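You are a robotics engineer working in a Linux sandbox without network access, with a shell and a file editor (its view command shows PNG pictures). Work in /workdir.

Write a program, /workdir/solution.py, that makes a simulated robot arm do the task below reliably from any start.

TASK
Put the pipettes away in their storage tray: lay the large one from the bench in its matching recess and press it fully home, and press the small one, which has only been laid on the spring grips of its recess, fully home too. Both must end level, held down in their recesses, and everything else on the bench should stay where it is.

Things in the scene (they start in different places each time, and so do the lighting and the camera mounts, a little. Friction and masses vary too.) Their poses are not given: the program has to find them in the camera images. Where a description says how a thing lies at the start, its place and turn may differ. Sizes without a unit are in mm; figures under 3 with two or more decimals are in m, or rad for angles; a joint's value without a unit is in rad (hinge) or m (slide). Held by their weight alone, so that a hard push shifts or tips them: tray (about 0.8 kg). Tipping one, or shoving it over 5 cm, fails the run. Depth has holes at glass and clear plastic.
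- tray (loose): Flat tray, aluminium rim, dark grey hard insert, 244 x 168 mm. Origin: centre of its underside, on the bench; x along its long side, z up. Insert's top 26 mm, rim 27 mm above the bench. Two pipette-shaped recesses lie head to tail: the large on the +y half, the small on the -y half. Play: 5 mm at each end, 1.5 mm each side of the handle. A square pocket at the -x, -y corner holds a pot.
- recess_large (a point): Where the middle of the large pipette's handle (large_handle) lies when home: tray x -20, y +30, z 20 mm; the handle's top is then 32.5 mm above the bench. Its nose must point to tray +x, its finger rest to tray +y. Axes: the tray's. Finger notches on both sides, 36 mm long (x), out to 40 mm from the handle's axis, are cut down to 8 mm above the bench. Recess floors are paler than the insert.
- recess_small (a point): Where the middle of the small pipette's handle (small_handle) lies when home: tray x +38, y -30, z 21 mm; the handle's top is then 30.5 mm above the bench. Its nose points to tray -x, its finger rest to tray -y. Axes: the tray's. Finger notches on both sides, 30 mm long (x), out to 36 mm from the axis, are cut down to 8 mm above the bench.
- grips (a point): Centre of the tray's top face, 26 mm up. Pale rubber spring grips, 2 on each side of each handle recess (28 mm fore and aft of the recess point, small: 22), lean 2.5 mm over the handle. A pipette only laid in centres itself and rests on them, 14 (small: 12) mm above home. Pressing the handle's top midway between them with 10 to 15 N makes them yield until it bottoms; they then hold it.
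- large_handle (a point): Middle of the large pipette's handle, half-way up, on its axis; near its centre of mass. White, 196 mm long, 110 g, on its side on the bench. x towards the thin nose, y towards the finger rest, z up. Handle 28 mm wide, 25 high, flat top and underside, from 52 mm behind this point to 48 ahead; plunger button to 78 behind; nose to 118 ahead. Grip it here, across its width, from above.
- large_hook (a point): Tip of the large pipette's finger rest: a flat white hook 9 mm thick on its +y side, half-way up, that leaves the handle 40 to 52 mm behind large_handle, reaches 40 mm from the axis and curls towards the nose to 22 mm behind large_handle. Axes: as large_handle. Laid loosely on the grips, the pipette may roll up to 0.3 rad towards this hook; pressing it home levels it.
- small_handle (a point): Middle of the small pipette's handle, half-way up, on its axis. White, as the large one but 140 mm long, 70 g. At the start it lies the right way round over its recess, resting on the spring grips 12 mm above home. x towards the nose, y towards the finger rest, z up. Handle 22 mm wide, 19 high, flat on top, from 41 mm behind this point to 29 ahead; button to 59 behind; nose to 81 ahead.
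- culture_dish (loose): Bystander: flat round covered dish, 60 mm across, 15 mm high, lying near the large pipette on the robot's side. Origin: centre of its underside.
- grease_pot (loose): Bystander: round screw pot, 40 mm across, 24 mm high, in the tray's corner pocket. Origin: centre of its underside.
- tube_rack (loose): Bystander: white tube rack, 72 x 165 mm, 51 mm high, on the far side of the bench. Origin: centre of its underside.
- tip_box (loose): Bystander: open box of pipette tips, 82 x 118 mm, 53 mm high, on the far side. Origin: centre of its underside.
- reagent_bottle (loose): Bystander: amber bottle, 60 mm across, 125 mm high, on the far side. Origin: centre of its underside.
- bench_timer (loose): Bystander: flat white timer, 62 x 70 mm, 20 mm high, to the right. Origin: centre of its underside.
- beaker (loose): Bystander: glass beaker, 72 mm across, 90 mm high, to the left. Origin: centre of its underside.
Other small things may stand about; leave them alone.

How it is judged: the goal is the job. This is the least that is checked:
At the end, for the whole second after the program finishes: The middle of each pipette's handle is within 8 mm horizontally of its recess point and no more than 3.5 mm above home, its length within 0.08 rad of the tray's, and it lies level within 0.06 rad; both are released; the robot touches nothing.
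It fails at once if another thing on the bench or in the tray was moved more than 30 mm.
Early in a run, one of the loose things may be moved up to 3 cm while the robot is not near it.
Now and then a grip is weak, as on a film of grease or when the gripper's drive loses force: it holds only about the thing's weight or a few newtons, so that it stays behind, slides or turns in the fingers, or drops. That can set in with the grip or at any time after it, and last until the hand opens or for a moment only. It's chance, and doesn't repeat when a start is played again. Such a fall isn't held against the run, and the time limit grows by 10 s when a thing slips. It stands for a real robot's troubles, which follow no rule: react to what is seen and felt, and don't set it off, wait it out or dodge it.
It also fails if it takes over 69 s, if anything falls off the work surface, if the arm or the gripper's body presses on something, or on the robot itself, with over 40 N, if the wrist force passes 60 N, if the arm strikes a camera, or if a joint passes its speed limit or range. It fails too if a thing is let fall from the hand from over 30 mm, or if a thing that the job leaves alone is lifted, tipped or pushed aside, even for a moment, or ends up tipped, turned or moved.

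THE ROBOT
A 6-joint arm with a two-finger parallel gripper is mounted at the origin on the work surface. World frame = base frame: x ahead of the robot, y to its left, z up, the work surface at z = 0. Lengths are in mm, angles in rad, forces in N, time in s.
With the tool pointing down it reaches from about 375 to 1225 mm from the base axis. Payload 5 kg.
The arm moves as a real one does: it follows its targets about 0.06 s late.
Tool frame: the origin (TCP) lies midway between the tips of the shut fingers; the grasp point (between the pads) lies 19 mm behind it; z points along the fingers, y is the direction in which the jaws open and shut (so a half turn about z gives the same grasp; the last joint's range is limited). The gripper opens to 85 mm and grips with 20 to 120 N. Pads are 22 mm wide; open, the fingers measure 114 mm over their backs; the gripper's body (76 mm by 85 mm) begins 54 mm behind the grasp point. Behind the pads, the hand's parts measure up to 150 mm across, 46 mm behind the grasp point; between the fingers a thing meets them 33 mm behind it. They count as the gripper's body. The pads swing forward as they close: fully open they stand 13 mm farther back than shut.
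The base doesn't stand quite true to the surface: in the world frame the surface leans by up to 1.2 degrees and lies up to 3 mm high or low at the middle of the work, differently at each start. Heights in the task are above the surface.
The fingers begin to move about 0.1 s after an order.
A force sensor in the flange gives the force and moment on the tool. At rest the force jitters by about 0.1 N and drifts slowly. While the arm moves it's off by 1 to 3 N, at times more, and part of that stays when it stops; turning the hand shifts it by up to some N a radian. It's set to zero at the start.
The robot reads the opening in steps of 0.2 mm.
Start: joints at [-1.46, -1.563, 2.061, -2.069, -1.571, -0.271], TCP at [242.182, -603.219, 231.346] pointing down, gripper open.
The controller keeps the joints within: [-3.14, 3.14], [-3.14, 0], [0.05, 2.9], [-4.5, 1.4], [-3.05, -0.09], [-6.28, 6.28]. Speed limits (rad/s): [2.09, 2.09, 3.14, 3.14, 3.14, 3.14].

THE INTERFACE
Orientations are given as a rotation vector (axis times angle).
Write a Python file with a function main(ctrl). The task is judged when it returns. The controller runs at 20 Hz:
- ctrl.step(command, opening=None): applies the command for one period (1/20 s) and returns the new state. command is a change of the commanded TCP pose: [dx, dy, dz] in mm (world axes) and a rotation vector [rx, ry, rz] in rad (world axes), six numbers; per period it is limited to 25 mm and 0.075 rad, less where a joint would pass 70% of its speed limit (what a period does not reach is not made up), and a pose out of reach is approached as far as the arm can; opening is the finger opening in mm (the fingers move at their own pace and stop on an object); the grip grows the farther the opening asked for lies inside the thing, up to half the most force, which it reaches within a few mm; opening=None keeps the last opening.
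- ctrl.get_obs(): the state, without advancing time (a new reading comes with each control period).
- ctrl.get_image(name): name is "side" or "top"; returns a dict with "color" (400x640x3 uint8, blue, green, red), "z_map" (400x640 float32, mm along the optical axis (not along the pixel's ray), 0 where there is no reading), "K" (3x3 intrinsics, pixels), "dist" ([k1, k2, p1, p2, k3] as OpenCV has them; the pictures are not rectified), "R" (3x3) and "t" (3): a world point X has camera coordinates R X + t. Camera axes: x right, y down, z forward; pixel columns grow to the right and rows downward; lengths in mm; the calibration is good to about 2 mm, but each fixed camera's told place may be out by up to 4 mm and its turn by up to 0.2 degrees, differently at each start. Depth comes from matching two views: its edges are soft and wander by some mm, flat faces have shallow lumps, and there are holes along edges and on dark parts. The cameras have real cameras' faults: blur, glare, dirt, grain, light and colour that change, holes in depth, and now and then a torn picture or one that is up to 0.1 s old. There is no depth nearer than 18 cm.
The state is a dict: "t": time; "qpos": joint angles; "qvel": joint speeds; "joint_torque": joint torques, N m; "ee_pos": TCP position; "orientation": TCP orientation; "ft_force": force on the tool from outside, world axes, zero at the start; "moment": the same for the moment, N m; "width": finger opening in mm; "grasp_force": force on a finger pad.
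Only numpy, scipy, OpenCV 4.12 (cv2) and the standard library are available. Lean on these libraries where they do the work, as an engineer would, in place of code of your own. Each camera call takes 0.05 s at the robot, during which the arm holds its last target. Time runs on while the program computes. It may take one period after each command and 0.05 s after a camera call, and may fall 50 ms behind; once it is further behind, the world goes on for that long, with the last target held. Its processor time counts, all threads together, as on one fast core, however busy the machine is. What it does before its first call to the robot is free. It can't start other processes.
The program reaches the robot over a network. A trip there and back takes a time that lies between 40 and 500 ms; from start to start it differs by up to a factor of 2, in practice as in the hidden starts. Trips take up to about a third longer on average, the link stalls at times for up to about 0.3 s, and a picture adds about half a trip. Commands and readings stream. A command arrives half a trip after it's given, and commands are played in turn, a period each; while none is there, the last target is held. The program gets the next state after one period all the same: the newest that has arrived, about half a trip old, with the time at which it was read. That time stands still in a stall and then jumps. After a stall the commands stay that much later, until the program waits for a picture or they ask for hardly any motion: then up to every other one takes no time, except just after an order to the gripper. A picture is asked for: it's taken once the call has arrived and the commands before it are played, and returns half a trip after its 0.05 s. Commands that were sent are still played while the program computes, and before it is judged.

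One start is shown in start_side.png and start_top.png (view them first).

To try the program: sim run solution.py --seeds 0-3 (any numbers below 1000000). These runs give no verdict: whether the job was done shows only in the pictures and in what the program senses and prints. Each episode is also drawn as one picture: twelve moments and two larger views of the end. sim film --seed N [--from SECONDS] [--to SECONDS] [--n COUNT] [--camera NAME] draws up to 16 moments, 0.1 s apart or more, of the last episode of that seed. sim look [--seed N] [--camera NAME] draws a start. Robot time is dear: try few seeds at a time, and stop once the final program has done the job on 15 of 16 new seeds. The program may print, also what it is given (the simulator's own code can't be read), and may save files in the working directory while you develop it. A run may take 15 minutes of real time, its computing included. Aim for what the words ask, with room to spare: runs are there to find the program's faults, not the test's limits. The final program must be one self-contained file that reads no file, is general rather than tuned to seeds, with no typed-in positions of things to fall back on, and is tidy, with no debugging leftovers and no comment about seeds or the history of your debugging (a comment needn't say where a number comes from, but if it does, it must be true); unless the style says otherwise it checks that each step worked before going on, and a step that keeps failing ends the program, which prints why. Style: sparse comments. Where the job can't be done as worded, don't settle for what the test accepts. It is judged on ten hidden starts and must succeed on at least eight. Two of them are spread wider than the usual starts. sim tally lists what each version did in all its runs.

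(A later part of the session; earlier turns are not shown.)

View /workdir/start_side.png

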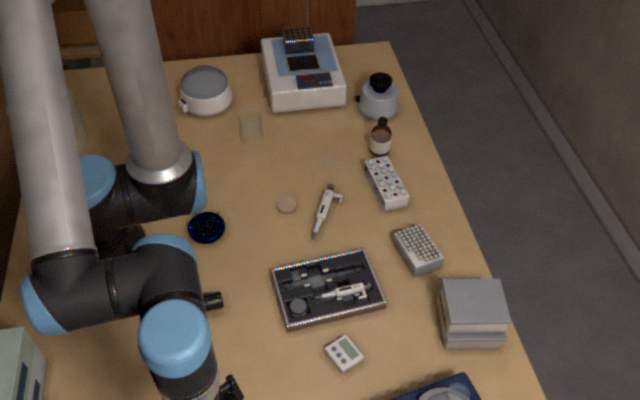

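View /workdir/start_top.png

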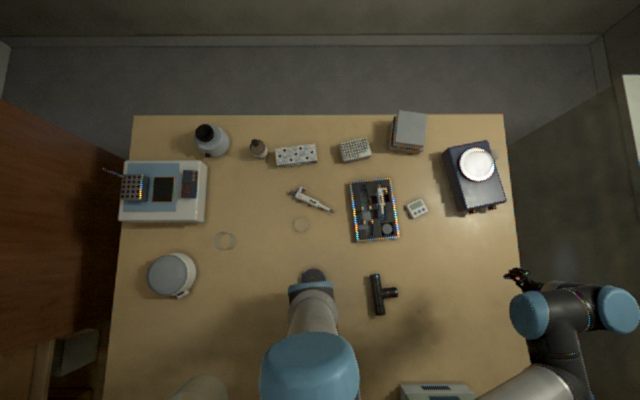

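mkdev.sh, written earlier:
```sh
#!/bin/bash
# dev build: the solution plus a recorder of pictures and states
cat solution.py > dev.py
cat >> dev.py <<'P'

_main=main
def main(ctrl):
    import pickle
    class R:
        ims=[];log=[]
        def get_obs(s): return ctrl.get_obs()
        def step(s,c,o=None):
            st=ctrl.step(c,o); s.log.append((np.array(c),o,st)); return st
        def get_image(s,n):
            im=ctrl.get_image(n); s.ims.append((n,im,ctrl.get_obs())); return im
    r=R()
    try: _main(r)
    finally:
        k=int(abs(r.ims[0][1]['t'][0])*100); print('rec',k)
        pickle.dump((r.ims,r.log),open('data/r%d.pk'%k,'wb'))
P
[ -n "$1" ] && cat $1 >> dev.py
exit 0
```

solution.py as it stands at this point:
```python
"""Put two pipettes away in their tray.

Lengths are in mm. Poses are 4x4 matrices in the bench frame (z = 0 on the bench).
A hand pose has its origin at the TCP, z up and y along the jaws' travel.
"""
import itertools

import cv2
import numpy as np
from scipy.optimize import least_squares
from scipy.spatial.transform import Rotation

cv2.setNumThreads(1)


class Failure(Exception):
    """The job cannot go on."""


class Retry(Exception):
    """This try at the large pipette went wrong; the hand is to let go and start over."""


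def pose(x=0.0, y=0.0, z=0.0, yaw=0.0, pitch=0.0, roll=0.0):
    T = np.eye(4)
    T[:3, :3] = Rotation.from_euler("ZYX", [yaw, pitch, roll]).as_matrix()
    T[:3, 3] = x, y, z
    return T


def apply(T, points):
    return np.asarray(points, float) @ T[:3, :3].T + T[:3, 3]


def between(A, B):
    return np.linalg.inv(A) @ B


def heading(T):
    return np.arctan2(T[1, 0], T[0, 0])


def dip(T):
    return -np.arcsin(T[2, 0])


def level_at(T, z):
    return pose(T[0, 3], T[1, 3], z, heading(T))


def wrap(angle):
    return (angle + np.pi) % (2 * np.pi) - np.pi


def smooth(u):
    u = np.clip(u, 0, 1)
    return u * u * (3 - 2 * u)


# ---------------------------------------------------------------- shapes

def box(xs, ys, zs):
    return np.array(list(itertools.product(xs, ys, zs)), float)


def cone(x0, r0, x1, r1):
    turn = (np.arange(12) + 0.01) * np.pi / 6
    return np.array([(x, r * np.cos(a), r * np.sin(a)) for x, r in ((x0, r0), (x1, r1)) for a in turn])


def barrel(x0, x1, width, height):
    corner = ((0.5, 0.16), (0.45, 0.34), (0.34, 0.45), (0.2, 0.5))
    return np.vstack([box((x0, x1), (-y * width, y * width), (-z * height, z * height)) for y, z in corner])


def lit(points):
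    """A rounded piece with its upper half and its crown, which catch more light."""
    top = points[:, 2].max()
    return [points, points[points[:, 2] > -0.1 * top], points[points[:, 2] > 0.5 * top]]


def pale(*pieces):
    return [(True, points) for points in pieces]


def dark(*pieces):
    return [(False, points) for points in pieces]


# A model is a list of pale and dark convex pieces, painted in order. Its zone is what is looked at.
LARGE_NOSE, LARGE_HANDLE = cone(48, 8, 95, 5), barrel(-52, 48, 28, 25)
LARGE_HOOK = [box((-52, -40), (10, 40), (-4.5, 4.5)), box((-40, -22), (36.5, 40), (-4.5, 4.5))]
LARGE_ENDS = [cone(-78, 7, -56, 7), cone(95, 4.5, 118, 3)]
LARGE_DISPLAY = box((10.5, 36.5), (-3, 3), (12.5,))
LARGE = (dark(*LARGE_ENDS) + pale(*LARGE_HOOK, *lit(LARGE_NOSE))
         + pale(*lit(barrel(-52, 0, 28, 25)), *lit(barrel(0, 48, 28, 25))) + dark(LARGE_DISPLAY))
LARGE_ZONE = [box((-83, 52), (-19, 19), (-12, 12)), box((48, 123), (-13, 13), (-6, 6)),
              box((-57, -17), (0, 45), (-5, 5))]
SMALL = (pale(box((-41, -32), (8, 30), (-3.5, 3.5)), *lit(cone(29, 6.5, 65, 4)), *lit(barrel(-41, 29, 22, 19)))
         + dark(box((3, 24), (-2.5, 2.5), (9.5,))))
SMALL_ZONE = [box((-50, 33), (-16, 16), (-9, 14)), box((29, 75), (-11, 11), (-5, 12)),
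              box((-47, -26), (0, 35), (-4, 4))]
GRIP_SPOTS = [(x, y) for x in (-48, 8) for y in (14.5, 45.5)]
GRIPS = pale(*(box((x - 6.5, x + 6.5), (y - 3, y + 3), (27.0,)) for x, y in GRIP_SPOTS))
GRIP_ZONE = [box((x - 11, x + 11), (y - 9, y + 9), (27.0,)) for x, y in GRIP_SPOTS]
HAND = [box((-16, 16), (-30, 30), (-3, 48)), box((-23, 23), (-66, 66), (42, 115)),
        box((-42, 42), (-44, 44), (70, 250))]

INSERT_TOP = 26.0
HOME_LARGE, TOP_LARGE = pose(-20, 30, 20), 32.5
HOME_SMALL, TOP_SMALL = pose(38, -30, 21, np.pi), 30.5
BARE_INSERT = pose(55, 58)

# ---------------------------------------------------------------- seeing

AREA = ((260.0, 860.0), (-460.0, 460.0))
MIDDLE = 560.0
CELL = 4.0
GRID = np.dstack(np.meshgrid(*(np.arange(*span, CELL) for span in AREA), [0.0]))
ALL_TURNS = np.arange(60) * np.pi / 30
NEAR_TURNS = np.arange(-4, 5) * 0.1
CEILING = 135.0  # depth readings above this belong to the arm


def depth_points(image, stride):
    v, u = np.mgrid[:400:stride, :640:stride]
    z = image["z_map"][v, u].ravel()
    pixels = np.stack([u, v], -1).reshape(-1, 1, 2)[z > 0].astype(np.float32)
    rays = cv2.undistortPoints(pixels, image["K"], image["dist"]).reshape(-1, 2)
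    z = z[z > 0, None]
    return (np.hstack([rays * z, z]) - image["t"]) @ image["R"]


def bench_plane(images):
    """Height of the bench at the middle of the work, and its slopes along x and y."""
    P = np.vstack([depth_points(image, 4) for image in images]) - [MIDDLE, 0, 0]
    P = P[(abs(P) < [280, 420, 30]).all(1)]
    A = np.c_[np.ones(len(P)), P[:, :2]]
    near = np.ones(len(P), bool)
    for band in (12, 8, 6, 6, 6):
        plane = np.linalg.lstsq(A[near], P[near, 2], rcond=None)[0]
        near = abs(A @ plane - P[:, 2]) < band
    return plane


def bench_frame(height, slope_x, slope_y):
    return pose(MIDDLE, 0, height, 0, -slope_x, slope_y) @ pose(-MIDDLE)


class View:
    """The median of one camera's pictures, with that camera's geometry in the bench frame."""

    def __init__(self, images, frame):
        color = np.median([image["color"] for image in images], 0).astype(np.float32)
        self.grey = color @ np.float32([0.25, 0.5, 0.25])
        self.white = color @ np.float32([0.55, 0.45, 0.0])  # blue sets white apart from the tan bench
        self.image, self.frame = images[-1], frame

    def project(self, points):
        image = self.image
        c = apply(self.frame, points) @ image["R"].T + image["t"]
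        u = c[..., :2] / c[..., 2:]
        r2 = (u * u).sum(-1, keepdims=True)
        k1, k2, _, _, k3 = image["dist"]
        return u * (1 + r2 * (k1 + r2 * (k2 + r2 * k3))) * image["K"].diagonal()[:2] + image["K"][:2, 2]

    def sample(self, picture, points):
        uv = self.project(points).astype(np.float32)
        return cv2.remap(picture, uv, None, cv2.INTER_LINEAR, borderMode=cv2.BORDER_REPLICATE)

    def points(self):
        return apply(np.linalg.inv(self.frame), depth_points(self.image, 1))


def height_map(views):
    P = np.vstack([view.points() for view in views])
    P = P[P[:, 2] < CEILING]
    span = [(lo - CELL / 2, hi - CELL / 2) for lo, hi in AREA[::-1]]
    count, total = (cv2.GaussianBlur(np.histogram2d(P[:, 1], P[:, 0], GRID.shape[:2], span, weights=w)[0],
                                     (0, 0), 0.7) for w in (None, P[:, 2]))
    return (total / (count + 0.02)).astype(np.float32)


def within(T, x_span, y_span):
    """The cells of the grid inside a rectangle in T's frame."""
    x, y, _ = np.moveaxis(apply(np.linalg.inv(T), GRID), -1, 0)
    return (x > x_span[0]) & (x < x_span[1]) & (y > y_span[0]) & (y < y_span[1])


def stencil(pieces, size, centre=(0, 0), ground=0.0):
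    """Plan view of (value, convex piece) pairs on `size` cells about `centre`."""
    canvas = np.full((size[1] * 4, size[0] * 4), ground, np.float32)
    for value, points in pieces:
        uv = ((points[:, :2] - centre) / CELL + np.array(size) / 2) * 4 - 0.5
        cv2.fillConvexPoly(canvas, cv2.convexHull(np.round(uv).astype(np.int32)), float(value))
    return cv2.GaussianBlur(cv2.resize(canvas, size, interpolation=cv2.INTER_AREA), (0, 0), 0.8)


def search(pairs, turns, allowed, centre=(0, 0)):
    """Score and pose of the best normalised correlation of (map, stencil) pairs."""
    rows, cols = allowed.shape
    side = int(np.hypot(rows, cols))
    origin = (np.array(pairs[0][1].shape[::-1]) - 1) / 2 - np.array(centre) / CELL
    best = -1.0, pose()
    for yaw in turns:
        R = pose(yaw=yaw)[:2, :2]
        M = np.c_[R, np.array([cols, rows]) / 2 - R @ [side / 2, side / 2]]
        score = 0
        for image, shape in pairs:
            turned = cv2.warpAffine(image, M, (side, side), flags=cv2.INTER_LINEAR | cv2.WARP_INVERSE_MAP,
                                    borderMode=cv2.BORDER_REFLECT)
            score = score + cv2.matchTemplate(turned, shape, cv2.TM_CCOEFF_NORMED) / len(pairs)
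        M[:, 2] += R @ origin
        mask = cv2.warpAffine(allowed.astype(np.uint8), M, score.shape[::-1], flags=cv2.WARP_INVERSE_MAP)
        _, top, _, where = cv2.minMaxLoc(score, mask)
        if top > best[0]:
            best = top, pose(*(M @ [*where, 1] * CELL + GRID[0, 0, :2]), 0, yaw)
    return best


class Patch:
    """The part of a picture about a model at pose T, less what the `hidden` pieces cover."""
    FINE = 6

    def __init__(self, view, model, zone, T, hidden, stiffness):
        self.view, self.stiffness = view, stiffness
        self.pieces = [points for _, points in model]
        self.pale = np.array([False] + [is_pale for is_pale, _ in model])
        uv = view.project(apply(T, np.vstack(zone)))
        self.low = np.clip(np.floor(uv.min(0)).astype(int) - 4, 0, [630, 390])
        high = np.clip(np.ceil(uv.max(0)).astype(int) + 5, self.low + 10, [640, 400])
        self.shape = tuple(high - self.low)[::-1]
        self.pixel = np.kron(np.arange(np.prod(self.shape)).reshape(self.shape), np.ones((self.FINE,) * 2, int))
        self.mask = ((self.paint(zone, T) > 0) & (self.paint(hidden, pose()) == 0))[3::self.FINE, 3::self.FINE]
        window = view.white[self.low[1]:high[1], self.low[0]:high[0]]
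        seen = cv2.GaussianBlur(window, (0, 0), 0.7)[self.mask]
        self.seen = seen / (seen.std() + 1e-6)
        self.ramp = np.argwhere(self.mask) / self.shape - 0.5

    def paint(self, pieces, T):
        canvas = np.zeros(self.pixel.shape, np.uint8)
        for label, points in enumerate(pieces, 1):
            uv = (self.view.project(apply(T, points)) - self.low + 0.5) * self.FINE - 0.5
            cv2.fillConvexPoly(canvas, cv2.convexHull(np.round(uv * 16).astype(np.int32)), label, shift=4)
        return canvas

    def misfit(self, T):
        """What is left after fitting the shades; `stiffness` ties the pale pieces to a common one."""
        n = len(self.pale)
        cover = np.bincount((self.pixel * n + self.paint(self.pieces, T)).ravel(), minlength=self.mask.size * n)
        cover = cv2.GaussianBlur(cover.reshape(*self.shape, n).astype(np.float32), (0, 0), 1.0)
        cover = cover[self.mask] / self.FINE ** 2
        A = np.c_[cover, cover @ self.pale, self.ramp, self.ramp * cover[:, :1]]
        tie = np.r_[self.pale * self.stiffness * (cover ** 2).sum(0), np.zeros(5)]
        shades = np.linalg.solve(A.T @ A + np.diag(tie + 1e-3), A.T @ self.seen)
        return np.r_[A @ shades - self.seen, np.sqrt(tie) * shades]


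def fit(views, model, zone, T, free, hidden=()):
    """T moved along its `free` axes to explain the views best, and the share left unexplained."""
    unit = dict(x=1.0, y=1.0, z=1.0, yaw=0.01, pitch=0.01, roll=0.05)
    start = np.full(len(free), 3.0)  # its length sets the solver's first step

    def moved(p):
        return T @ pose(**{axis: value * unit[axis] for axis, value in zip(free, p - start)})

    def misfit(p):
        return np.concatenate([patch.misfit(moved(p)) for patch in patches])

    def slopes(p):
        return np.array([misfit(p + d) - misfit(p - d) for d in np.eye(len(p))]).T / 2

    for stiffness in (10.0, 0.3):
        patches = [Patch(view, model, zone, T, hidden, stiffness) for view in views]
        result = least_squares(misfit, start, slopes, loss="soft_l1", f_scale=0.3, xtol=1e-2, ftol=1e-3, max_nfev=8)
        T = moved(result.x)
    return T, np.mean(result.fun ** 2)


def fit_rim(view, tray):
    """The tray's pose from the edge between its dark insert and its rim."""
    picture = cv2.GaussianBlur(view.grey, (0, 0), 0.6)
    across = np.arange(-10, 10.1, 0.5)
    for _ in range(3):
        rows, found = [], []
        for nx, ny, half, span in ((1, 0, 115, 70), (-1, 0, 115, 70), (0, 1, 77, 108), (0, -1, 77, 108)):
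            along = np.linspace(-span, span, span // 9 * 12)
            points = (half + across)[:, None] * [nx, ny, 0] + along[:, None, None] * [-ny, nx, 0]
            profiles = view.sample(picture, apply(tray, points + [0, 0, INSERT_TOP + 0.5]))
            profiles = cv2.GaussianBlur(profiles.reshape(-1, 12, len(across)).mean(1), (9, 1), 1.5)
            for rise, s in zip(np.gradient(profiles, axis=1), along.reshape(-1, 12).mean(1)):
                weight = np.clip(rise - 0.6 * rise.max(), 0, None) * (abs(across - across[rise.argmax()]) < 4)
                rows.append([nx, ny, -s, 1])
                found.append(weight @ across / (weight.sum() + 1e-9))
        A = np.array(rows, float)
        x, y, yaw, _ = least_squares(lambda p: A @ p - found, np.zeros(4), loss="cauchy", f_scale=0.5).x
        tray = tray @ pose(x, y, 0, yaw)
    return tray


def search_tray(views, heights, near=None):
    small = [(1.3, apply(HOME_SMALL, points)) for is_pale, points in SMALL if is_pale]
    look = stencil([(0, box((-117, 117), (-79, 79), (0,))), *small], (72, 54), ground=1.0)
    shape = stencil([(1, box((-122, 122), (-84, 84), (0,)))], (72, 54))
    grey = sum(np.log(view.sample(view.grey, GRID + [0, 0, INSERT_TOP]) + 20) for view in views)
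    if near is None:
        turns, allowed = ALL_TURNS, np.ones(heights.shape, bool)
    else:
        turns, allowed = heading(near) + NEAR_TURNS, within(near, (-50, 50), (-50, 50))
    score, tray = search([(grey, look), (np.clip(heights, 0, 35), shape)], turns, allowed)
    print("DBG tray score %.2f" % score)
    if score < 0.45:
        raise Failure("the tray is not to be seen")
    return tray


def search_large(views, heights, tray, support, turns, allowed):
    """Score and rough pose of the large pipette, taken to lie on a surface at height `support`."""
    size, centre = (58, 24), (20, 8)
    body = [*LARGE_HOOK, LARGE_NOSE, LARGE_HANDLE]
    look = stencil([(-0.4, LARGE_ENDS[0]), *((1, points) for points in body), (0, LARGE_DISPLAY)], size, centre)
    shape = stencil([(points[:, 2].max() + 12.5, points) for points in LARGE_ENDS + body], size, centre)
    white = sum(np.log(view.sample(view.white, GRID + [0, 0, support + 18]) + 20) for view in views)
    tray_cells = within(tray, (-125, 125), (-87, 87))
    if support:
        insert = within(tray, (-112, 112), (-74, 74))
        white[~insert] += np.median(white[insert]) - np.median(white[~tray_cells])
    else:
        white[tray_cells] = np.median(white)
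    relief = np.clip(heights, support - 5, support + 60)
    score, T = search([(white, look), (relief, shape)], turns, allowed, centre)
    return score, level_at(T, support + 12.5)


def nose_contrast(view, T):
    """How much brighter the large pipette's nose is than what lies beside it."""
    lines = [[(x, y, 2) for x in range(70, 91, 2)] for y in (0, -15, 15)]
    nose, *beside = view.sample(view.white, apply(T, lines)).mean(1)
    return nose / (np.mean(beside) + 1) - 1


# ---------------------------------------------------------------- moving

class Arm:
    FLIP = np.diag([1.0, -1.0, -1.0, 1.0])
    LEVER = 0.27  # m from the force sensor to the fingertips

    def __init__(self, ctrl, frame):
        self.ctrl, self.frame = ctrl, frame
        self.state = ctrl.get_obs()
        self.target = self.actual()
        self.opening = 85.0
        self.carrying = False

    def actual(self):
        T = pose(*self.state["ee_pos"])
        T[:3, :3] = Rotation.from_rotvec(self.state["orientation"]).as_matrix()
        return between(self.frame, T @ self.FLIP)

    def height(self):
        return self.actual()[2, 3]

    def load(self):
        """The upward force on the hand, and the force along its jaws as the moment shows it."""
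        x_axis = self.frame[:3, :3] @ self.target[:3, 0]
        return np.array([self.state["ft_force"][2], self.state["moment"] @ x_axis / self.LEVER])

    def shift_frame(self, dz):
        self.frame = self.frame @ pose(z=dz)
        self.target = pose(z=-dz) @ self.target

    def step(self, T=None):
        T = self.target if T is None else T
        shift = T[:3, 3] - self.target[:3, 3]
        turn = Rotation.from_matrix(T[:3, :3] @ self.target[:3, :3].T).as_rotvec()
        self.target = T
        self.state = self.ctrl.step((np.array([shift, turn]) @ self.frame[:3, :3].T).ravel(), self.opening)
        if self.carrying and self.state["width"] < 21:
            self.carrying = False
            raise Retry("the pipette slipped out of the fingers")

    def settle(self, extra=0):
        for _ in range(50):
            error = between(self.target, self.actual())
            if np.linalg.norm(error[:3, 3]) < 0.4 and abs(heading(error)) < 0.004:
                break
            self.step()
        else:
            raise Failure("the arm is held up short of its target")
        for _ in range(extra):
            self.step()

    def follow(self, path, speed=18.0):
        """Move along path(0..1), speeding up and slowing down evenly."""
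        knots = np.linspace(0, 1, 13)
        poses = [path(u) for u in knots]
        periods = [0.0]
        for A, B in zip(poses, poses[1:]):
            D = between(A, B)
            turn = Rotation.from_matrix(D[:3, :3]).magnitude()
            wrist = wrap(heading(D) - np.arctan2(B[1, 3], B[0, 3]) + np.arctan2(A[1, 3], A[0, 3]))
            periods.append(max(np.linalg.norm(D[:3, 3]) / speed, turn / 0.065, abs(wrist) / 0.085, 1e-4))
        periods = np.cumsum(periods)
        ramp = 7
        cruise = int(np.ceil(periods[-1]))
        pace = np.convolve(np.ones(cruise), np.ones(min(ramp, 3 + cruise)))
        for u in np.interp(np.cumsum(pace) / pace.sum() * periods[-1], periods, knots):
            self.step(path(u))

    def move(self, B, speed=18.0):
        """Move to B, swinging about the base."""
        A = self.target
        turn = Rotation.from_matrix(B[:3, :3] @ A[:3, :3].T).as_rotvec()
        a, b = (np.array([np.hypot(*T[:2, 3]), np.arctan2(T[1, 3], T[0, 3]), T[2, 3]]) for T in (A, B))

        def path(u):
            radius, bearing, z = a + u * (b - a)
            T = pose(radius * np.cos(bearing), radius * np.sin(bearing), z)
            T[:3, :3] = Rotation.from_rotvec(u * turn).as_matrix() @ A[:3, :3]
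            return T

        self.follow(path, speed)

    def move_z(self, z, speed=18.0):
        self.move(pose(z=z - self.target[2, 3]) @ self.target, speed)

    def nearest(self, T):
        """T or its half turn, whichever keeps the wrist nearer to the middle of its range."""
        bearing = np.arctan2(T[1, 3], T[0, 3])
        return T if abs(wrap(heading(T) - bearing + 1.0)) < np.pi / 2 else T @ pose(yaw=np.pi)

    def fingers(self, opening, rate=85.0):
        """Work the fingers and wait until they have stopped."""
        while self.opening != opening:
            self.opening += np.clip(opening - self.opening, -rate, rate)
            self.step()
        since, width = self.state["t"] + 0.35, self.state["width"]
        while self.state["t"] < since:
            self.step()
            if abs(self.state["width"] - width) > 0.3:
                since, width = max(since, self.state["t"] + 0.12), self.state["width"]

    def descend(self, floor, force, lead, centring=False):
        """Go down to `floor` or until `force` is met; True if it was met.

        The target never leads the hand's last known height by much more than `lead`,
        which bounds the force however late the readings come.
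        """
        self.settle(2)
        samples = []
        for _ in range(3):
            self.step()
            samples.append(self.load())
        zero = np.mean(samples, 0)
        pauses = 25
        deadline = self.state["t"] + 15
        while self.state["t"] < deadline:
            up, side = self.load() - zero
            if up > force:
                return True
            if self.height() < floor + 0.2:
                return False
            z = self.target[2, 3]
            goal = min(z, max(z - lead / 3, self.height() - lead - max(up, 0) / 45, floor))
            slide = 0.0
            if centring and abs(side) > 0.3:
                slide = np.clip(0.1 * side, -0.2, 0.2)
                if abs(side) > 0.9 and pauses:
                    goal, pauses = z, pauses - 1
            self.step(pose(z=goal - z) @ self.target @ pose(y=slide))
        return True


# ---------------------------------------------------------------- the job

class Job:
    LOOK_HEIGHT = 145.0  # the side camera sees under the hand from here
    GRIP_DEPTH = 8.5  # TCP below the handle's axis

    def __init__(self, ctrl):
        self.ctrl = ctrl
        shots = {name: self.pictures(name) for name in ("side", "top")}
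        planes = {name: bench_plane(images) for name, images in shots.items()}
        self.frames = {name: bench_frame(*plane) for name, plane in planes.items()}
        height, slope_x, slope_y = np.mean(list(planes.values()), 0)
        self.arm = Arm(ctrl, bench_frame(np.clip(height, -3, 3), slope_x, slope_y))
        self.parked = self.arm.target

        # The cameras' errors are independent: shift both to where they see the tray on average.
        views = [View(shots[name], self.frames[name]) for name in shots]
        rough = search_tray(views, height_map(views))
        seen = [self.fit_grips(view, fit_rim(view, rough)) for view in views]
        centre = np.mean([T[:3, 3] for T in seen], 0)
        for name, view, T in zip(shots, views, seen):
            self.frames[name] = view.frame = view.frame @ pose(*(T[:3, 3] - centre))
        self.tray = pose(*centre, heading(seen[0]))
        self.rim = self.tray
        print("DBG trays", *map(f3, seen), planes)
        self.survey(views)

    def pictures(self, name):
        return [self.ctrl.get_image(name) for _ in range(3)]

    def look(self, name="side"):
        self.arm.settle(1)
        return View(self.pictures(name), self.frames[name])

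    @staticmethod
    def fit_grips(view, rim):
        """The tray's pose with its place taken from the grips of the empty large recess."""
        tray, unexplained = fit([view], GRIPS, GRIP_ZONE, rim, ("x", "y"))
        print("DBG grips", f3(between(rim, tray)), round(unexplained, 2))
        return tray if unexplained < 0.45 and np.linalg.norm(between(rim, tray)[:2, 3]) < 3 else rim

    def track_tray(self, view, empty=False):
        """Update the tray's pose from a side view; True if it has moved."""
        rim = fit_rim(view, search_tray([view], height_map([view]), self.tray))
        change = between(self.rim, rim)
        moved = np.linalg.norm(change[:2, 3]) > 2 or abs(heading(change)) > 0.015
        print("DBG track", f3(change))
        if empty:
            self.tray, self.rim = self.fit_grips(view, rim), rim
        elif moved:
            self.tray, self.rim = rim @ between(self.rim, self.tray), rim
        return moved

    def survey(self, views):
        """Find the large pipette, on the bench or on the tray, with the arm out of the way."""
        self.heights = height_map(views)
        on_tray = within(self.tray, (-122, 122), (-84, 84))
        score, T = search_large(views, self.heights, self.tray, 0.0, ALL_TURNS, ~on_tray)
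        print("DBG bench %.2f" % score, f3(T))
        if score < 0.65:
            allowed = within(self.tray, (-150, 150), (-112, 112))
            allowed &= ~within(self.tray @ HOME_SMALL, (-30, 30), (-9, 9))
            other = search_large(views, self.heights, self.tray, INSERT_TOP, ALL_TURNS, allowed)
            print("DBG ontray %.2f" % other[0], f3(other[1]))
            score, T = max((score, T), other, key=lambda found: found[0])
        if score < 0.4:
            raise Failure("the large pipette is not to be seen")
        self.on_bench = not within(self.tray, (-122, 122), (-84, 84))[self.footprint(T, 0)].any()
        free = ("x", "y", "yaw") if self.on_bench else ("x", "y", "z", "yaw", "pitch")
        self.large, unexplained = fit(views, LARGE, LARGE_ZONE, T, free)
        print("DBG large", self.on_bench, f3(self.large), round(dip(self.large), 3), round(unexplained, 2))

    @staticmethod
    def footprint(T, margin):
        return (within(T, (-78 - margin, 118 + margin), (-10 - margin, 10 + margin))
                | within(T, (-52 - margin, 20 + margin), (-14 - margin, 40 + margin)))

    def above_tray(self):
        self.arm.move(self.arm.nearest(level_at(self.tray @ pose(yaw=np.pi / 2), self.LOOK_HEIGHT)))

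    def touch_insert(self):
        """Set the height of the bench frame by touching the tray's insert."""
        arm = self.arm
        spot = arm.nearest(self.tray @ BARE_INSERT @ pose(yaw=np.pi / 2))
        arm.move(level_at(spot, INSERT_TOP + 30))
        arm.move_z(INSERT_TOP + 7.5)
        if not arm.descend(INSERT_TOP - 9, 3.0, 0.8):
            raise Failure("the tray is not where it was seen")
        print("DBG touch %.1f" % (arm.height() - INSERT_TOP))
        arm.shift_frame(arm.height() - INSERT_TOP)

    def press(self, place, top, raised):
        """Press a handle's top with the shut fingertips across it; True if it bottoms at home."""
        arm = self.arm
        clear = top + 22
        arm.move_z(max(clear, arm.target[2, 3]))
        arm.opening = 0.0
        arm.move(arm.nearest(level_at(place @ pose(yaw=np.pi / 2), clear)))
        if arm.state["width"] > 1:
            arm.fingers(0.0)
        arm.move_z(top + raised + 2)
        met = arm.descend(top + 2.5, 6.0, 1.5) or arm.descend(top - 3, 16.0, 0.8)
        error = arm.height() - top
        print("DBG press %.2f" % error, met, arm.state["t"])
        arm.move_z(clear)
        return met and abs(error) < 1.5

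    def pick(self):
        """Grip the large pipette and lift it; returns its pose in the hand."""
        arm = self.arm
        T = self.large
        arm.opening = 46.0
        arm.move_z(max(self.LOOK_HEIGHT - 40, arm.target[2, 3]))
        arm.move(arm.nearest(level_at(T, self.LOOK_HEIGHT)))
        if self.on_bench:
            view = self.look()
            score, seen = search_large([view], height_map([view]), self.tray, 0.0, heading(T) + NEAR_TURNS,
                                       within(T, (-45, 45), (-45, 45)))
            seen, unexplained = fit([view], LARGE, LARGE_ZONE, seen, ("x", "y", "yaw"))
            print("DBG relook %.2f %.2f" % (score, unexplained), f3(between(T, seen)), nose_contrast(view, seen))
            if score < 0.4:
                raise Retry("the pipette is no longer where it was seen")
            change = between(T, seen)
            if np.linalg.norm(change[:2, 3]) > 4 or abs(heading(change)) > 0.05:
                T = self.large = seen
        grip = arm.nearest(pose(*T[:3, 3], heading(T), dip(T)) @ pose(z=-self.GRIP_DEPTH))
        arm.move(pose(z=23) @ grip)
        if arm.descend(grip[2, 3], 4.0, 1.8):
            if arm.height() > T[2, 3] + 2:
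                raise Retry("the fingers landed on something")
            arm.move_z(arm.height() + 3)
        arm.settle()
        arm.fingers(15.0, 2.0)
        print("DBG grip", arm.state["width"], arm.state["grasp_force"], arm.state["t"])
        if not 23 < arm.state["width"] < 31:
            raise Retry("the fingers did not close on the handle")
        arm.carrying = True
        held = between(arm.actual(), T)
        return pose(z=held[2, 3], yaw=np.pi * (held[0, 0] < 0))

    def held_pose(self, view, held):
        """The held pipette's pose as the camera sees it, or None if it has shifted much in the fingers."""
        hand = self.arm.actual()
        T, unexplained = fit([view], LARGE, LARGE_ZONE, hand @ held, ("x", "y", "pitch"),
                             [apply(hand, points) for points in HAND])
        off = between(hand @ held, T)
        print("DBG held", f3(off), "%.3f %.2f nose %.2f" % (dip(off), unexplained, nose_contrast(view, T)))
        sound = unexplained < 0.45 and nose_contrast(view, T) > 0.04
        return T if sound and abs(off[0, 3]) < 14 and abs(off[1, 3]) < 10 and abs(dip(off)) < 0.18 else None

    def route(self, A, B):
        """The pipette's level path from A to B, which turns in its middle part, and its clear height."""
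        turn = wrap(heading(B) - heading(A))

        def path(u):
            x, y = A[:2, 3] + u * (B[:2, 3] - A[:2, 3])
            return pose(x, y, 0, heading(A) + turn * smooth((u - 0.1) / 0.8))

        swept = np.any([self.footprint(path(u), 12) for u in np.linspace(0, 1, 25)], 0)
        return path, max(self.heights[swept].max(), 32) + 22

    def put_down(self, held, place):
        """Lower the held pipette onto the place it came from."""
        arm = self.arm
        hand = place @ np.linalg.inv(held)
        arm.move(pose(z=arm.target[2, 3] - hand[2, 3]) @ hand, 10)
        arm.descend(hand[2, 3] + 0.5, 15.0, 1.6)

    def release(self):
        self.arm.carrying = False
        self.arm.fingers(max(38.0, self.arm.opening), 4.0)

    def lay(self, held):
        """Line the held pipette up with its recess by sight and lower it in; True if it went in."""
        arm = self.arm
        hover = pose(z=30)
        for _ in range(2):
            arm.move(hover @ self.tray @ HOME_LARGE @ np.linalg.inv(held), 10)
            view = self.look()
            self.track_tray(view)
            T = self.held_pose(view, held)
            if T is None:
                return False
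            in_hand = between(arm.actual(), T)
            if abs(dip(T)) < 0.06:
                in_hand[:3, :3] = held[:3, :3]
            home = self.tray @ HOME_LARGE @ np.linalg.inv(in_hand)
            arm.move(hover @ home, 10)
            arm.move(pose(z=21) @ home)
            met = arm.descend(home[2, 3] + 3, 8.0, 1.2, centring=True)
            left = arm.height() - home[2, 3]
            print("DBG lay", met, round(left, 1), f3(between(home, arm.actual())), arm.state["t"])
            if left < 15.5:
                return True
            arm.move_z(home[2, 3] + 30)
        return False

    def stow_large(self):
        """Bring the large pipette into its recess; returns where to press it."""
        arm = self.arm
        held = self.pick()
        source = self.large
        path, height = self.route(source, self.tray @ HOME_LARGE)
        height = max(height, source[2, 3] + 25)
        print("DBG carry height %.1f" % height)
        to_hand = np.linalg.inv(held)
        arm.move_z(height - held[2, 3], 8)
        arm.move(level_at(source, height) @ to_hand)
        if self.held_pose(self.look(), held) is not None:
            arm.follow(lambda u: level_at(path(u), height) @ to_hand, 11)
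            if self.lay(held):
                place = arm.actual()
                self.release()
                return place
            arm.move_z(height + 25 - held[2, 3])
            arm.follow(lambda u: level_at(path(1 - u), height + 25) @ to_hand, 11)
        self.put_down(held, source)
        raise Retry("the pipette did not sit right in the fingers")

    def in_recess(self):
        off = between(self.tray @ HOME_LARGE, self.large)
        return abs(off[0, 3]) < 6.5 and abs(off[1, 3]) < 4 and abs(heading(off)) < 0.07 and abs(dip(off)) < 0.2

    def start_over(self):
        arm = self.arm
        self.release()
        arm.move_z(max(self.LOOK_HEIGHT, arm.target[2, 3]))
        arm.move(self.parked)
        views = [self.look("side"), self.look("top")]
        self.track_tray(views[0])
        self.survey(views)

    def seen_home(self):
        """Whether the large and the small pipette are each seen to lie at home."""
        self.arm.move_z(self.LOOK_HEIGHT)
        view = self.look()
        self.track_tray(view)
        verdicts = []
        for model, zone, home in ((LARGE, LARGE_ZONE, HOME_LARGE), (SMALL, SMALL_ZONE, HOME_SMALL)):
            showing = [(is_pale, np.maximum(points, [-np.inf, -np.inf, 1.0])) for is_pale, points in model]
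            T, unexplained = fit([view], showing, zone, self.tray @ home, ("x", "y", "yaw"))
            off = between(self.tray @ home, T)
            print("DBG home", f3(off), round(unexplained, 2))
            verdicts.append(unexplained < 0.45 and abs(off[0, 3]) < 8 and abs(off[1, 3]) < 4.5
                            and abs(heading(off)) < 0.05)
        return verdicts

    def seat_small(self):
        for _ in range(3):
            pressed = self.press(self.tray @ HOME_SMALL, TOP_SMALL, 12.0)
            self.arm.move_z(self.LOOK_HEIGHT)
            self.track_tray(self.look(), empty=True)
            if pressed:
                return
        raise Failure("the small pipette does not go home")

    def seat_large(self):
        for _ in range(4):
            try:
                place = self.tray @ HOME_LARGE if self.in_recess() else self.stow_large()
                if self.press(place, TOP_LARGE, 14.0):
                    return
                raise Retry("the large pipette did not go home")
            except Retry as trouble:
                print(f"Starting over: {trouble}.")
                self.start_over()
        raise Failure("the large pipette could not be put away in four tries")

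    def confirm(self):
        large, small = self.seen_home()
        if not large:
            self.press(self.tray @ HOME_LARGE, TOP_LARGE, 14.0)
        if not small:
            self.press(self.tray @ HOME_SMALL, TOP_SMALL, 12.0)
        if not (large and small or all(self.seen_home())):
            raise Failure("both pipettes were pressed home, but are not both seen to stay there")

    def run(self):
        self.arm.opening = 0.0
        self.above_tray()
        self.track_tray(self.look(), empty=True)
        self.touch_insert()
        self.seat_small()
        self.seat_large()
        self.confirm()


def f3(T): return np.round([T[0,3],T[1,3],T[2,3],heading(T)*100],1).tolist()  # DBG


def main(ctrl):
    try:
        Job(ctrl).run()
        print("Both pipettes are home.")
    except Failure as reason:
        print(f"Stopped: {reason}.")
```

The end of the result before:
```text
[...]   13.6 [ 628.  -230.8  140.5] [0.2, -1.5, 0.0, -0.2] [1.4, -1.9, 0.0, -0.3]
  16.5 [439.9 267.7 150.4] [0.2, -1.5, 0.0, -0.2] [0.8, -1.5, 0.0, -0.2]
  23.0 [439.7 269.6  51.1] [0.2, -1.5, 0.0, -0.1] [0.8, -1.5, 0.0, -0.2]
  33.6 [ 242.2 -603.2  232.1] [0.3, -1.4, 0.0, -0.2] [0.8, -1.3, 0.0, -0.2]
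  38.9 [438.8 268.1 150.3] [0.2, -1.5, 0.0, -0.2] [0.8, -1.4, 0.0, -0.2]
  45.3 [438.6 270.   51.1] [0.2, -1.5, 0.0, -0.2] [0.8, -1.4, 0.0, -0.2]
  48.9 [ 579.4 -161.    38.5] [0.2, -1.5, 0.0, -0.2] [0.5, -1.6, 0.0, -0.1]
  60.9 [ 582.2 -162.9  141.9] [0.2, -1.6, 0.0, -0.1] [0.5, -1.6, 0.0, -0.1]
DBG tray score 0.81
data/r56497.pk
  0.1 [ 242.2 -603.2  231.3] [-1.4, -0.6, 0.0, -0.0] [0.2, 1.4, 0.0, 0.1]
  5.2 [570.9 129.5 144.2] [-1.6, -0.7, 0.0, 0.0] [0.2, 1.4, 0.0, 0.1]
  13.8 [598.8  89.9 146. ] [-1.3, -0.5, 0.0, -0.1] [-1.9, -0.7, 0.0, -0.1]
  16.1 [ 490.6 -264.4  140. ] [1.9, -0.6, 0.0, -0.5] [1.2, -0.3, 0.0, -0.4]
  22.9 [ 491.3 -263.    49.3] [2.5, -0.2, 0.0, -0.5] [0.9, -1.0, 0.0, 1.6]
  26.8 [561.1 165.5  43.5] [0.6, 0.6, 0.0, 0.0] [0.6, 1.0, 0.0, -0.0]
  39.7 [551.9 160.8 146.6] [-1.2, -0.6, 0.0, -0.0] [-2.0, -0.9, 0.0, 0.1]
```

```bash
cd /workdir; python3 - <<'E'
s=open('solution.py').read()
def rep(a,b):
    global s
    assert s.count(a)==1,a
    s=s.replace(a,b)
def span(a,b,new):
    global s
    i=s.index(a); j=s.index(b,i); s=s[:i]+new+s[j:]
rep("picture = cv2.GaussianBlur(view.grey, (0, 0), 0.6)","picture = cv2.GaussianBlur(np.log(view.grey + 5), (0, 0), 0.6)")
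rep("BARE_INSERT = pose(55, 58)","BARE_INSERT = pose(60, 52)")
span("    def nearest(self, T):","    def fingers(",'''    def nearest(self, T):
        """T or its half turn, whichever takes less turning and leaves the last joint less wound up."""
        def cost(B):
            turn = wrap(heading(B) - heading(self.target))
            joint = self.state["qpos"][5] + wrap(heading(self.actual()) - heading(self.target)) - turn
            return abs(turn) + 0.5 * abs(joint + bearing(B) - bearing(self.actual()))

        return min(T, T @ pose(yaw=np.pi), key=cost)

''')
rep("def dip(T):",'''def bearing(T):
    return np.arctan2(T[1, 3], T[0, 3])


def dip(T):''')
rep("wrap(heading(D) - np.arctan2(B[1, 3], B[0, 3]) + np.arctan2(A[1, 3], A[0, 3]))","heading(D) - bearing(B) + bearing(A)")
rep("np.arctan2(T[1, 3], T[0, 3]), T[2, 3]])","bearing(T), T[2, 3]])")
rep('''radius, bearing, z = a + u * (b - a)
            T = pose(radius * np.cos(bearing), radius * np.sin(bearing), z)''','''radius, angle, z = a + u * (b - a)
            T = pose(radius * np.cos(angle), radius * np.sin(angle), z)''')
rep('''        ramp = 7
''','')
rep("np.ones(min(ramp, 3 + cruise))","np.ones(min(7, 3 + cruise))")
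span("    def descend(","# ---------------------------------------------------------------- the job",'''    def descend(self, floor, force, lead, slow_below=-np.inf, centring=False):
        """Go down to `floor` or until `force` is met; True if it was met.

        The target never leads the hand's last known height by much more than `lead`,
        which bounds the force however late the readings come.
        """
        self.settle(1)
        samples = []
        for _ in range(3):
            self.step()
            samples.append(self.load())
        zero = np.mean(samples, 0)
        pauses = 25
        deadline = self.state["t"] + 15
        while self.state["t"] < deadline:
            up, side = self.load() - zero
            if up > force:
                return True
            if self.height() < floor + 0.2:
                return False
            z = self.target[2, 3]
            if z < slow_below:
                lead = min(lead, 0.8)
            goal = min(z, max(z - lead / 3, self.height() - lead - max(up, 0) / 45, floor))
            slide = 0.0
            if centring and abs(side) > 0.3:
                slide = np.clip(0.1 * side, -0.2, 0.2)
                if abs(side) > 0.9 and pauses:
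                    goal, pauses = z, pauses - 1
            self.step(pose(z=goal - z) @ self.target @ pose(y=slide))
        return True


''')
rep("GRIP_DEPTH = 8.5  # TCP below the handle's axis","""GRIP_DEPTH = 8.5  # TCP below the handle's axis
    SEEMS_HIGHER = 1.5  # a held pipette's underside is unlit
    LAST_LOOK = 58.0  # s; after this there is no time to act on a final look""")
rep("> 2 or abs(heading(change)) > 0.015","> 3.5 or abs(heading(change)) > 0.02")
rep('''    def track_tray(self, view, empty=False):
        """Update the tray's pose from a side view; True if it has moved."""''','''    def track_tray(self, view, empty=False):
        """Update the tray's pose from a side view; `empty` if the large recess is in plain sight."""''')
rep('''rim @ between(self.rim, self.tray), rim
        return moved
''','''rim @ between(self.rim, self.tray), rim
''')
rep('''        self.on_bench = not within(self.tray, (-122, 122), (-84, 84))[self.footprint(T, 0)].any()
        free = ("x", "y", "yaw") if self.on_bench else ("x", "y", "z", "yaw", "pitch")
''','''        free = ("x", "y", "yaw") if self.clear_of_tray(T) else ("x", "y", "z", "yaw", "pitch")
''')
rep('''        print("DBG large", self.on_bench, f3(self.large), round(dip(self.large), 3), round(unexplained, 2))
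''','''        self.contrast = nose_contrast(views[0], self.large)
        print("DBG large", free, f3(self.large), round(dip(self.large), 3), round(unexplained, 2))

    def find_on_bench(self, reach, turns, least_score):
        """Look for the large pipette from above where it is thought to lie; True if found."""
        self.go_above(self.large)
        view = self.look()
        near = within(level_at(self.large, 0), (-reach, reach), (-reach, reach))
        score, T = search_large([view], height_map([view]), self.tray, 0.0, turns, near)
        print("DBG relook %.2f" % score)
        if score < least_score or not self.clear_of_tray(T):
            return False
        old = self.large  # DBG
        self.large, _ = fit([view], LARGE, LARGE_ZONE, T, ("x", "y", "yaw"))
        self.contrast = nose_contrast(view, self.large)
        print("DBG found", f3(between(old, self.large)), round(_, 2), self.contrast)
        return True

    def clear_of_tray(self, T):
        return not within(self.tray, (-122, 122), (-84, 84))[self.footprint(T, 0)].any()
''')
span("    def above_tray(self):","    def touch_insert",'''    def go_above(self, T):
        arm = self.arm
        if arm.target[2, 3] < self.LOOK_HEIGHT - 40:
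            arm.move_z(self.LOOK_HEIGHT - 40)
        arm.move(arm.nearest(level_at(T, self.LOOK_HEIGHT)))

''')
rep('''        arm.move(level_at(spot, INSERT_TOP + 30))
        arm.move_z(INSERT_TOP + 7.5)
''','''        arm.move(level_at(spot, INSERT_TOP + 7.5))
''')
rep('''        arm.move_z(max(clear, arm.target[2, 3]))
''','''        if arm.target[2, 3] < clear:
            arm.move_z(clear)
''')
rep("met = arm.descend(top + 2.5, 6.0, 1.5) or arm.descend(top - 3, 16.0, 0.8)","met = arm.descend(top - 3, 16.0, 1.5, slow_below=top + 1.5)")
span("    def pick(self):","    def route(",'''    def pick(self):
        """Grip the large pipette, starting from above it; returns its pose in the hand."""
        arm, T = self.arm, self.large
        arm.opening = 48.0
        grip = arm.nearest(pose(*T[:3, 3], heading(T), dip(T)) @ pose(z=-self.GRIP_DEPTH))
        arm.move(pose(z=22) @ grip)
        if arm.descend(grip[2, 3], 4.0, 1.7):
            if arm.height() > T[2, 3] + 2:
                raise Retry("the fingers landed on something")
            arm.move_z(arm.height() + 3)
        for _ in range(2):
            arm.fingers(15.0, 2.0)
            print("DBG grip", arm.state["width"], arm.state["grasp_force"], arm.state["t"])
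            if not 23 < arm.state["width"] < 31:
                raise Retry("the fingers did not close on the handle")
            if arm.state["grasp_force"] > 30:
                arm.carrying = True
                held = between(arm.actual(), T)
                return pose(z=held[2, 3], yaw=np.pi * (held[0, 0] < 0))
            print("The grip is weak; gripping again.")
            arm.fingers(40.0, 4.0)
        raise Retry("the grip stays weak")

    def held_pose(self, view, held, free):
        """The held pipette's pose as the camera sees it, or None if it has shifted much in the fingers."""
        hand = self.arm.actual()
        T, unexplained = fit([view], LARGE, LARGE_ZONE, pose(z=self.SEEMS_HIGHER) @ hand @ held, free,
                             [apply(hand, points) for points in HAND])
        sound = unexplained < 0.45 and nose_contrast(view, T) > 0.3 * min(self.contrast, 0.5)
        T = pose(z=-self.SEEMS_HIGHER) @ T
        off = between(hand @ held, T)
        print("DBG held", f3(off), "%.3f %.2f nose %.2f" % (dip(off), unexplained, nose_contrast(view, T)), held[0, 0])
        return T if sound and abs(off[0, 3]) < 18 and abs(off[1, 3]) < 14 and abs(dip(off)) < 0.2 else None

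''')
rep("T = self.held_pose(view, held)",'T = self.held_pose(view, held, ("x", "y", "pitch"))')
rep("self.held_pose(self.look(), held) is not None",'self.held_pose(self.look(), held, ("y", "pitch")) is not None')
rep('''            if left < 15.5:
                return True
            arm.move_z(home[2, 3] + 30)
''','''            if left < 15.5:
                if met:
                    arm.move_z(arm.height() + 0.5)
                return True
            # Stopped by the insert's top: any height beyond that is how far it has slid down in the fingers.
            held = pose(z=-max(left - 19.5, 0)) @ held
            arm.move_z(arm.height() + 10)
''')
span("    def start_over(self):","    def seen_home",'''    def start_over(self):
        """Let go, and find the large pipette again."""
        self.release()
        self.arm.move_z(self.LOOK_HEIGHT)
        if self.clear_of_tray(self.large) and self.find_on_bench(70, ALL_TURNS, 0.55):
            return
        self.arm.move(self.parked)
        views = [self.look("side"), self.look("top")]
        self.track_tray(views[0])
        self.survey(views)
        self.go_above(self.large)

''')
span("    def stow_large(self):","    def in_recess",'''    def stow_large(self):
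        """Bring the large pipette into its recess; returns where to press it."""
        arm, source = self.arm, self.large
        path, height = self.route(source, self.tray @ HOME_LARGE)
        height = max(height, source[2, 3] + 25)
        print("DBG carry height %.1f" % height)
        held = self.pick()
        to_hand = np.linalg.inv(held)
        try:
            arm.move_z(height - held[2, 3], 8)
            if abs(dip(source)) > 0.01:
                arm.move(level_at(source, height) @ to_hand)
            if self.held_pose(self.look(), held, ("y", "pitch")) is not None:
                arm.follow(lambda u: level_at(path(u), height) @ to_hand, 11)
                if self.lay(held):
                    return arm.actual()
                arm.move_z(height + 25 - held[2, 3])
                arm.follow(lambda u: level_at(path(1 - u), height + 25) @ to_hand, 11)
            self.put_down(held, source)
            raise Retry("the pipette did not sit right in the fingers")
        finally:
            self.large = arm.actual() @ held

''')
rep('''                place = self.tray @ HOME_LARGE if self.in_recess() else self.stow_large()
''','''                place = self.tray @ HOME_LARGE if self.in_recess() else self.stow_large()
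                self.release()
''')
rep('''        self.arm.carrying = False
        self.arm.fingers(max(38.0, self.arm.opening), 4.0)''','''        self.arm.carrying = False
        if self.arm.opening < 38:
            self.arm.fingers(38.0, 4.0)''')
span("    def seat_small(self):","    def seat_large",'''    def seat_small(self):
        for _ in range(3):
            if self.press(self.tray @ HOME_SMALL, TOP_SMALL, 12.0):
                return
            self.look_at_tray()
        raise Failure("the small pipette does not go home")

    def look_at_tray(self):
        self.go_above(self.tray @ pose(yaw=np.pi / 2))
        self.track_tray(self.look(), empty=True)

''')
rep('''    def seat_large(self):
''','''    def seat_large(self):
        self.arm.opening = 48.0
        self.find_on_bench(45, heading(self.large) + NEAR_TURNS, 0.4)
''')
rep('''        self.above_tray()
        self.track_tray(self.look(), empty=True)
''','''        self.look_at_tray()
''')
rep('''    def confirm(self):
''','''    def confirm(self):
        if self.arm.state["t"] > self.LAST_LOOK:
            print("Both bottomed at the right height; no time is left for a last look.")
            return
''')
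open('solution.py','w').write(s)
m=open('mkdev.sh').read()
m=m.replace("s.ims.append((n,im,ctrl.get_obs()))","s.ims.append((n,dict(im,z_map=(im['z_map']*10).astype(np.uint16) if len(s.ims)%3==2 or len(s.ims)<6 else None),ctrl.get_obs()))")
open('mkdev.sh','w').write(m)
E
rm data/r*.pk; ./mkdev.sh; sim run dev.py --seeds 3-8 | grep -v -e "tray score" -e "DBG trays"
```

```text
seed 3: ran (40.05 s, 2.32 s of it while the program computed)
  peaks (forces smoothed over 0.04 s; joint_speed as a share of its limit): {'wrist_N': 25.16, 'joint_speed': 0.54}
  printed:
    DBG grips [-0.7, 0.3, 0.0, -0.0] 0.12
    DBG grips [-0.3, -0.3, 0.0, 0.0] 0.18
    DBG bench 0.79 [590.9, 101.4, 12.5, -188.5]
    DBG large ('x', 'y', 'yaw') [592.7, 101.9, 12.5, -191.8] -0.0 0.12
    DBG track [0.7, -0.3, 0.0, 0.0]
    DBG grips [-0.6, 0.3, 0.0, -0.0] 0.12
    DBG touch 0.6
    DBG press -0.39 True 12.6833
    DBG relook 0.79
    DBG found [-0.7, 0.2, 0.0, -0.1] 0.14 0.89664936
    DBG carry height 54.0
    DBG grip 25.92 59.011530010029674 20.975
    DBG held [-0.0, 3.1, 0.0, -0.0] -0.024 0.08 nose 1.12 1.0
    DBG track [-1.3, -0.4, 0.0, -0.2]
    DBG held [0.1, -1.7, 0.0, 0.0] 0.011 0.08 nose 9.83 1.0
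    DBG lay False 3.0 [-0.0, 0.9, 3.0, -0.0] 30.2833
    DBG press -0.16 True 36.2833
    DBG track [-0.9, -0.1, 0.0, -0.3]
    DBG home [0.2, 0.4, 0.0, -0.4] 0.09
    DBG home [0.3, 0.2, 0.0, -2.3] 0.15
    Both pipettes are home.
    rec 54156
seed 4: ran (35.94 s, 2.51 s of it while the program computed)
  peaks (forces smoothed over 0.04 s; joint_speed as a share of its limit): {'wrist_N': 22.85, 'joint_speed': 0.4}
  printed:
    DBG grips [0.2, -1.3, 0.0, 0.0] 0.09
    DBG grips [-0.7, 0.3, 0.0, 0.0] 0.13
    DBG bench 0.80 [659.8, -64.8, 12.5, -167.6]
    DBG large ('x', 'y', 'yaw') [658.3, -66.1, 12.5, -168.9] -0.0 0.14
    DBG track [-0.3, 1.3, 0.0, 0.0]
    DBG grips [0.5, -1.4, 0.0, 0.0] 0.11
    DBG touch 2.6
    DBG press -0.25 True 11.6083
    DBG relook 0.73
    DBG found [-0.9, 0.3, 0.0, -0.2] 0.14 0.8851607
    DBG carry height 62.3
    DBG grip 25.92 59.3939589522779 18.75
    DBG held [-0.0, -2.7, -0.0, -0.0] -0.029 0.09 nose 0.87 1.0
    DBG track [0.5, 0.2, 0.0, -0.3]
    DBG held [-3.9, -1.2, 0.0, -0.0] 0.014 0.04 nose 4.06 1.0
    DBG lay False 3.2 [0.0, 2.5, 3.2, -0.0] 27.1
    DBG press -0.36 True 32.45
    DBG track [0.6, -0.3, 0.0, -0.4]
    DBG home [1.4, 1.8, 0.0, -0.5] 0.07
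    DBG home [-0.5, -0.5, 0.0, -2.5] 0.12
    Both pipettes are home.
    rec 53087
seed 5: ran (46.29 s, 2.48 s of it while the program computed)
  peaks (forces smoothed over 0.04 s; joint_speed as a share of its limit): {'wrist_N': 21.86, 'joint_speed': 0.55}
  printed:
    DBG grips [-0.5, 1.3, 0.0, -0.0] 0.2
    DBG grips [0.5, -0.6, 0.0, 0.0] 0.25
    DBG bench 0.77 [439.4, 274.8, 12.5, -199.0]
    DBG large ('x', 'y', 'yaw') [439.7, 270.5, 12.5, -199.7] -0.0 0.14
    DBG track [0.6, -1.6, 0.0, 0.1]
    DBG grips [-1.3, 0.5, 0.0, 0.0] 0.28
    DBG touch 0.8
    DBG press -0.09 True 11.7417
    DBG relook 0.74
    DBG found [2.0, -0.1, 0.0, -2.1] 0.16 0.5590029
    DBG carry height 54.0
    DBG grip 25.92 58.747444320470095 20.0833
    Starting over: the pipette slipped out of the fingers.
    DBG relook 0.72
    DBG found [0.2, -1.2, -21.4, -1.9] 0.16 0.57877433
    DBG carry height 54.0
    DBG grip 25.92 58.756165355443954 27.9833
    DBG held [0.0, -0.9, 0.0, -0.0] -0.003 0.08 nose 0.46 1.0
    DBG track [-0.1, -0.0, 0.0, -0.2]
    DBG held [-4.9, -2.1, -0.0, 0.0] -0.009 0.12 nose 2.55 1.0
    DBG lay False 3.1 [-0.1, -1.4, 3.1, -0.0] 37.1333
    DBG press -0.28 True 42.9333
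    DBG track [-0.0, -0.0, 0.0, -0.2]
    DBG home [1.6, -0.8, 0.0, 0.4] 0.12
    DBG home [-2.7, 0.8, 0.0, -2.4] 0.19
    Both pipettes are home.
    rec 53823
seed 6: ran (37.58 s, 2.01 s of it while the program computed)
  peaks (forces smoothed over 0.04 s; joint_speed as a share of its limit): {'wrist_N': 24.22, 'joint_speed': 0.42}
  printed:
    DBG grips [2.2, 0.2, 0.0, -0.0] 0.12
    DBG grips [0.7, -1.1, 0.0, 0.0] 0.21
    DBG bench 0.71 [518.0, -82.0, 12.5, -157.1]
    DBG large ('x', 'y', 'yaw') [515.4, -83.7, 12.5, -157.6] -0.0 0.17
    DBG track [-2.3, -0.2, 0.0, -0.0]
    DBG grips [2.4, 0.1, 0.0, 0.0] 0.12
    DBG touch -0.3
    DBG press -0.21 True 12.125
    DBG relook 0.57
    DBG found [0.1, -0.5, 0.0, 0.6] 0.22 1.2438898
    DBG carry height 61.4
    DBG grip 25.92 58.60309135168791 19.9667
    DBG held [0.0, -1.9, 0.0, 0.0] -0.052 0.08 nose 0.59 1.0
    DBG track [1.9, 1.5, 0.0, -0.4]
    DBG held [-1.6, -3.1, 0.0, 0.0] 0.029 0.06 nose 2.73 1.0
    DBG lay False 3.2 [-0.0, 1.4, 3.2, -0.0] 28.65
    DBG press -0.07 True 34.1583
    DBG track [2.1, 1.0, 0.0, -0.4]
    DBG home [1.0, 0.2, 0.0, 1.1] 0.07
    DBG home [1.1, -0.6, 0.0, -1.3] 0.14
    Both pipettes are home.
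    rec 54570
seed 7: ran (37.54 s, 1.66 s of it while the program computed)
  peaks (forces smoothed over 0.04 s; joint_speed as a share of its limit): {'wrist_N': 26.48, 'joint_speed': 0.44}
  printed:
    DBG grips [0.9, 0.3, 0.0, 0.0] 0.16
    DBG grips [0.3, -0.5, 0.0, -0.0] 0.23
    DBG bench 0.81 [544.1, 182.1, 12.5, -83.8]
    DBG large ('x', 'y', 'yaw') [545.7, 182.3, 12.5, -81.3] -0.0 0.12
    DBG track [0.9, -0.3, 0.0, -0.0]
    DBG grips [-0.9, 0.4, 0.0, 0.0] 0.18
    DBG touch -0.4
    DBG press -0.21 True 12.0167
    DBG relook 0.79
    DBG found [0.2, 1.9, 0.0, -1.6] 0.11 0.69335604
    DBG carry height 54.0
    DBG grip 25.92 58.82699891924858 20.4583
    DBG held [0.0, -0.8, 0.0, -0.0] 0.026 0.04 nose 0.65 1.0
    DBG track [-0.6, 0.4, 0.0, -0.1]
    DBG held [-0.5, -1.1, -0.0, -0.0] -0.004 0.05 nose 3.02 1.0
    DBG lay False 3.0 [-0.0, 0.8, 3.0, -0.0] 28.6667
    DBG press -0.02 True 34.2667
    DBG track [-1.4, -0.0, 0.0, -0.2]
    DBG home [0.9, 0.1, 0.0, 0.0] 0.09
    DBG home [-1.2, 0.0, 0.0, -1.5] 0.14
    Both pipettes are home.
    rec 52678
seed 8: ran (36.56 s, 1.59 s of it while the program computed)
  peaks (forces smoothed over 0.04 s; joint_speed as a share of its limit): {'wrist_N': 22.02, 'joint_speed': 0.4}
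  printed:
    DBG grips [-0.6, -1.2, 0.0, -0.0] 0.1
    DBG grips [0.0, -0.0, 0.0, -0.0] 0.17
    DBG bench 0.71 [563.6, -223.6, 12.5, -178.0]
    DBG large ('x', 'y', 'yaw') [560.7, -225.5, 12.5, -171.8] -0.0 0.16
    DBG track [0.5, 1.2, 0.0, 0.0]
    DBG grips [-0.5, -1.2, 0.0, -0.0] 0.09
    DBG touch 2.2
    DBG press -0.33 True 11.15
    DBG relook 0.67
    DBG found [0.0, -0.0, 0.0, 0.3] 0.16 0.55113566
    DBG carry height 66.3
    DBG grip 25.92 59.10408580675721 19.375
    DBG held [0.0, -0.2, 0.0, -0.0] -0.022 0.09 nose 0.52 1.0
    DBG track [0.4, 0.0, 0.0, -0.3]
    DBG held [-3.2, -3.4, 0.0, -0.0] 0.014 0.06 nose 3.37 1.0
    DBG lay False 3.1 [-0.1, 0.1, 3.1, 0.0] 27.675
    DBG press -0.29 True 33.325
    DBG track [0.3, -0.1, 0.0, -0.2]
    DBG home [0.4, 1.2, 0.0, -0.0] 0.08
    DBG home [-2.0, -0.4, 0.0, -2.9] 0.14
    Both pipettes are home.
    rec 55167
seed 3 drawn, picture: /workdir/pics/film_18_3.png
seed 4 drawn, picture: /workdir/pics/film_18_4.png
seed 5 drawn, picture: /workdir/pics/film_18_5.png
seed 6 drawn, picture: /workdir/pics/film_18_6.png
seed 7 drawn, picture: /workdir/pics/film_18_7.png
seed 8 drawn, picture: /workdir/pics/film_18_8.png
6 run
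```

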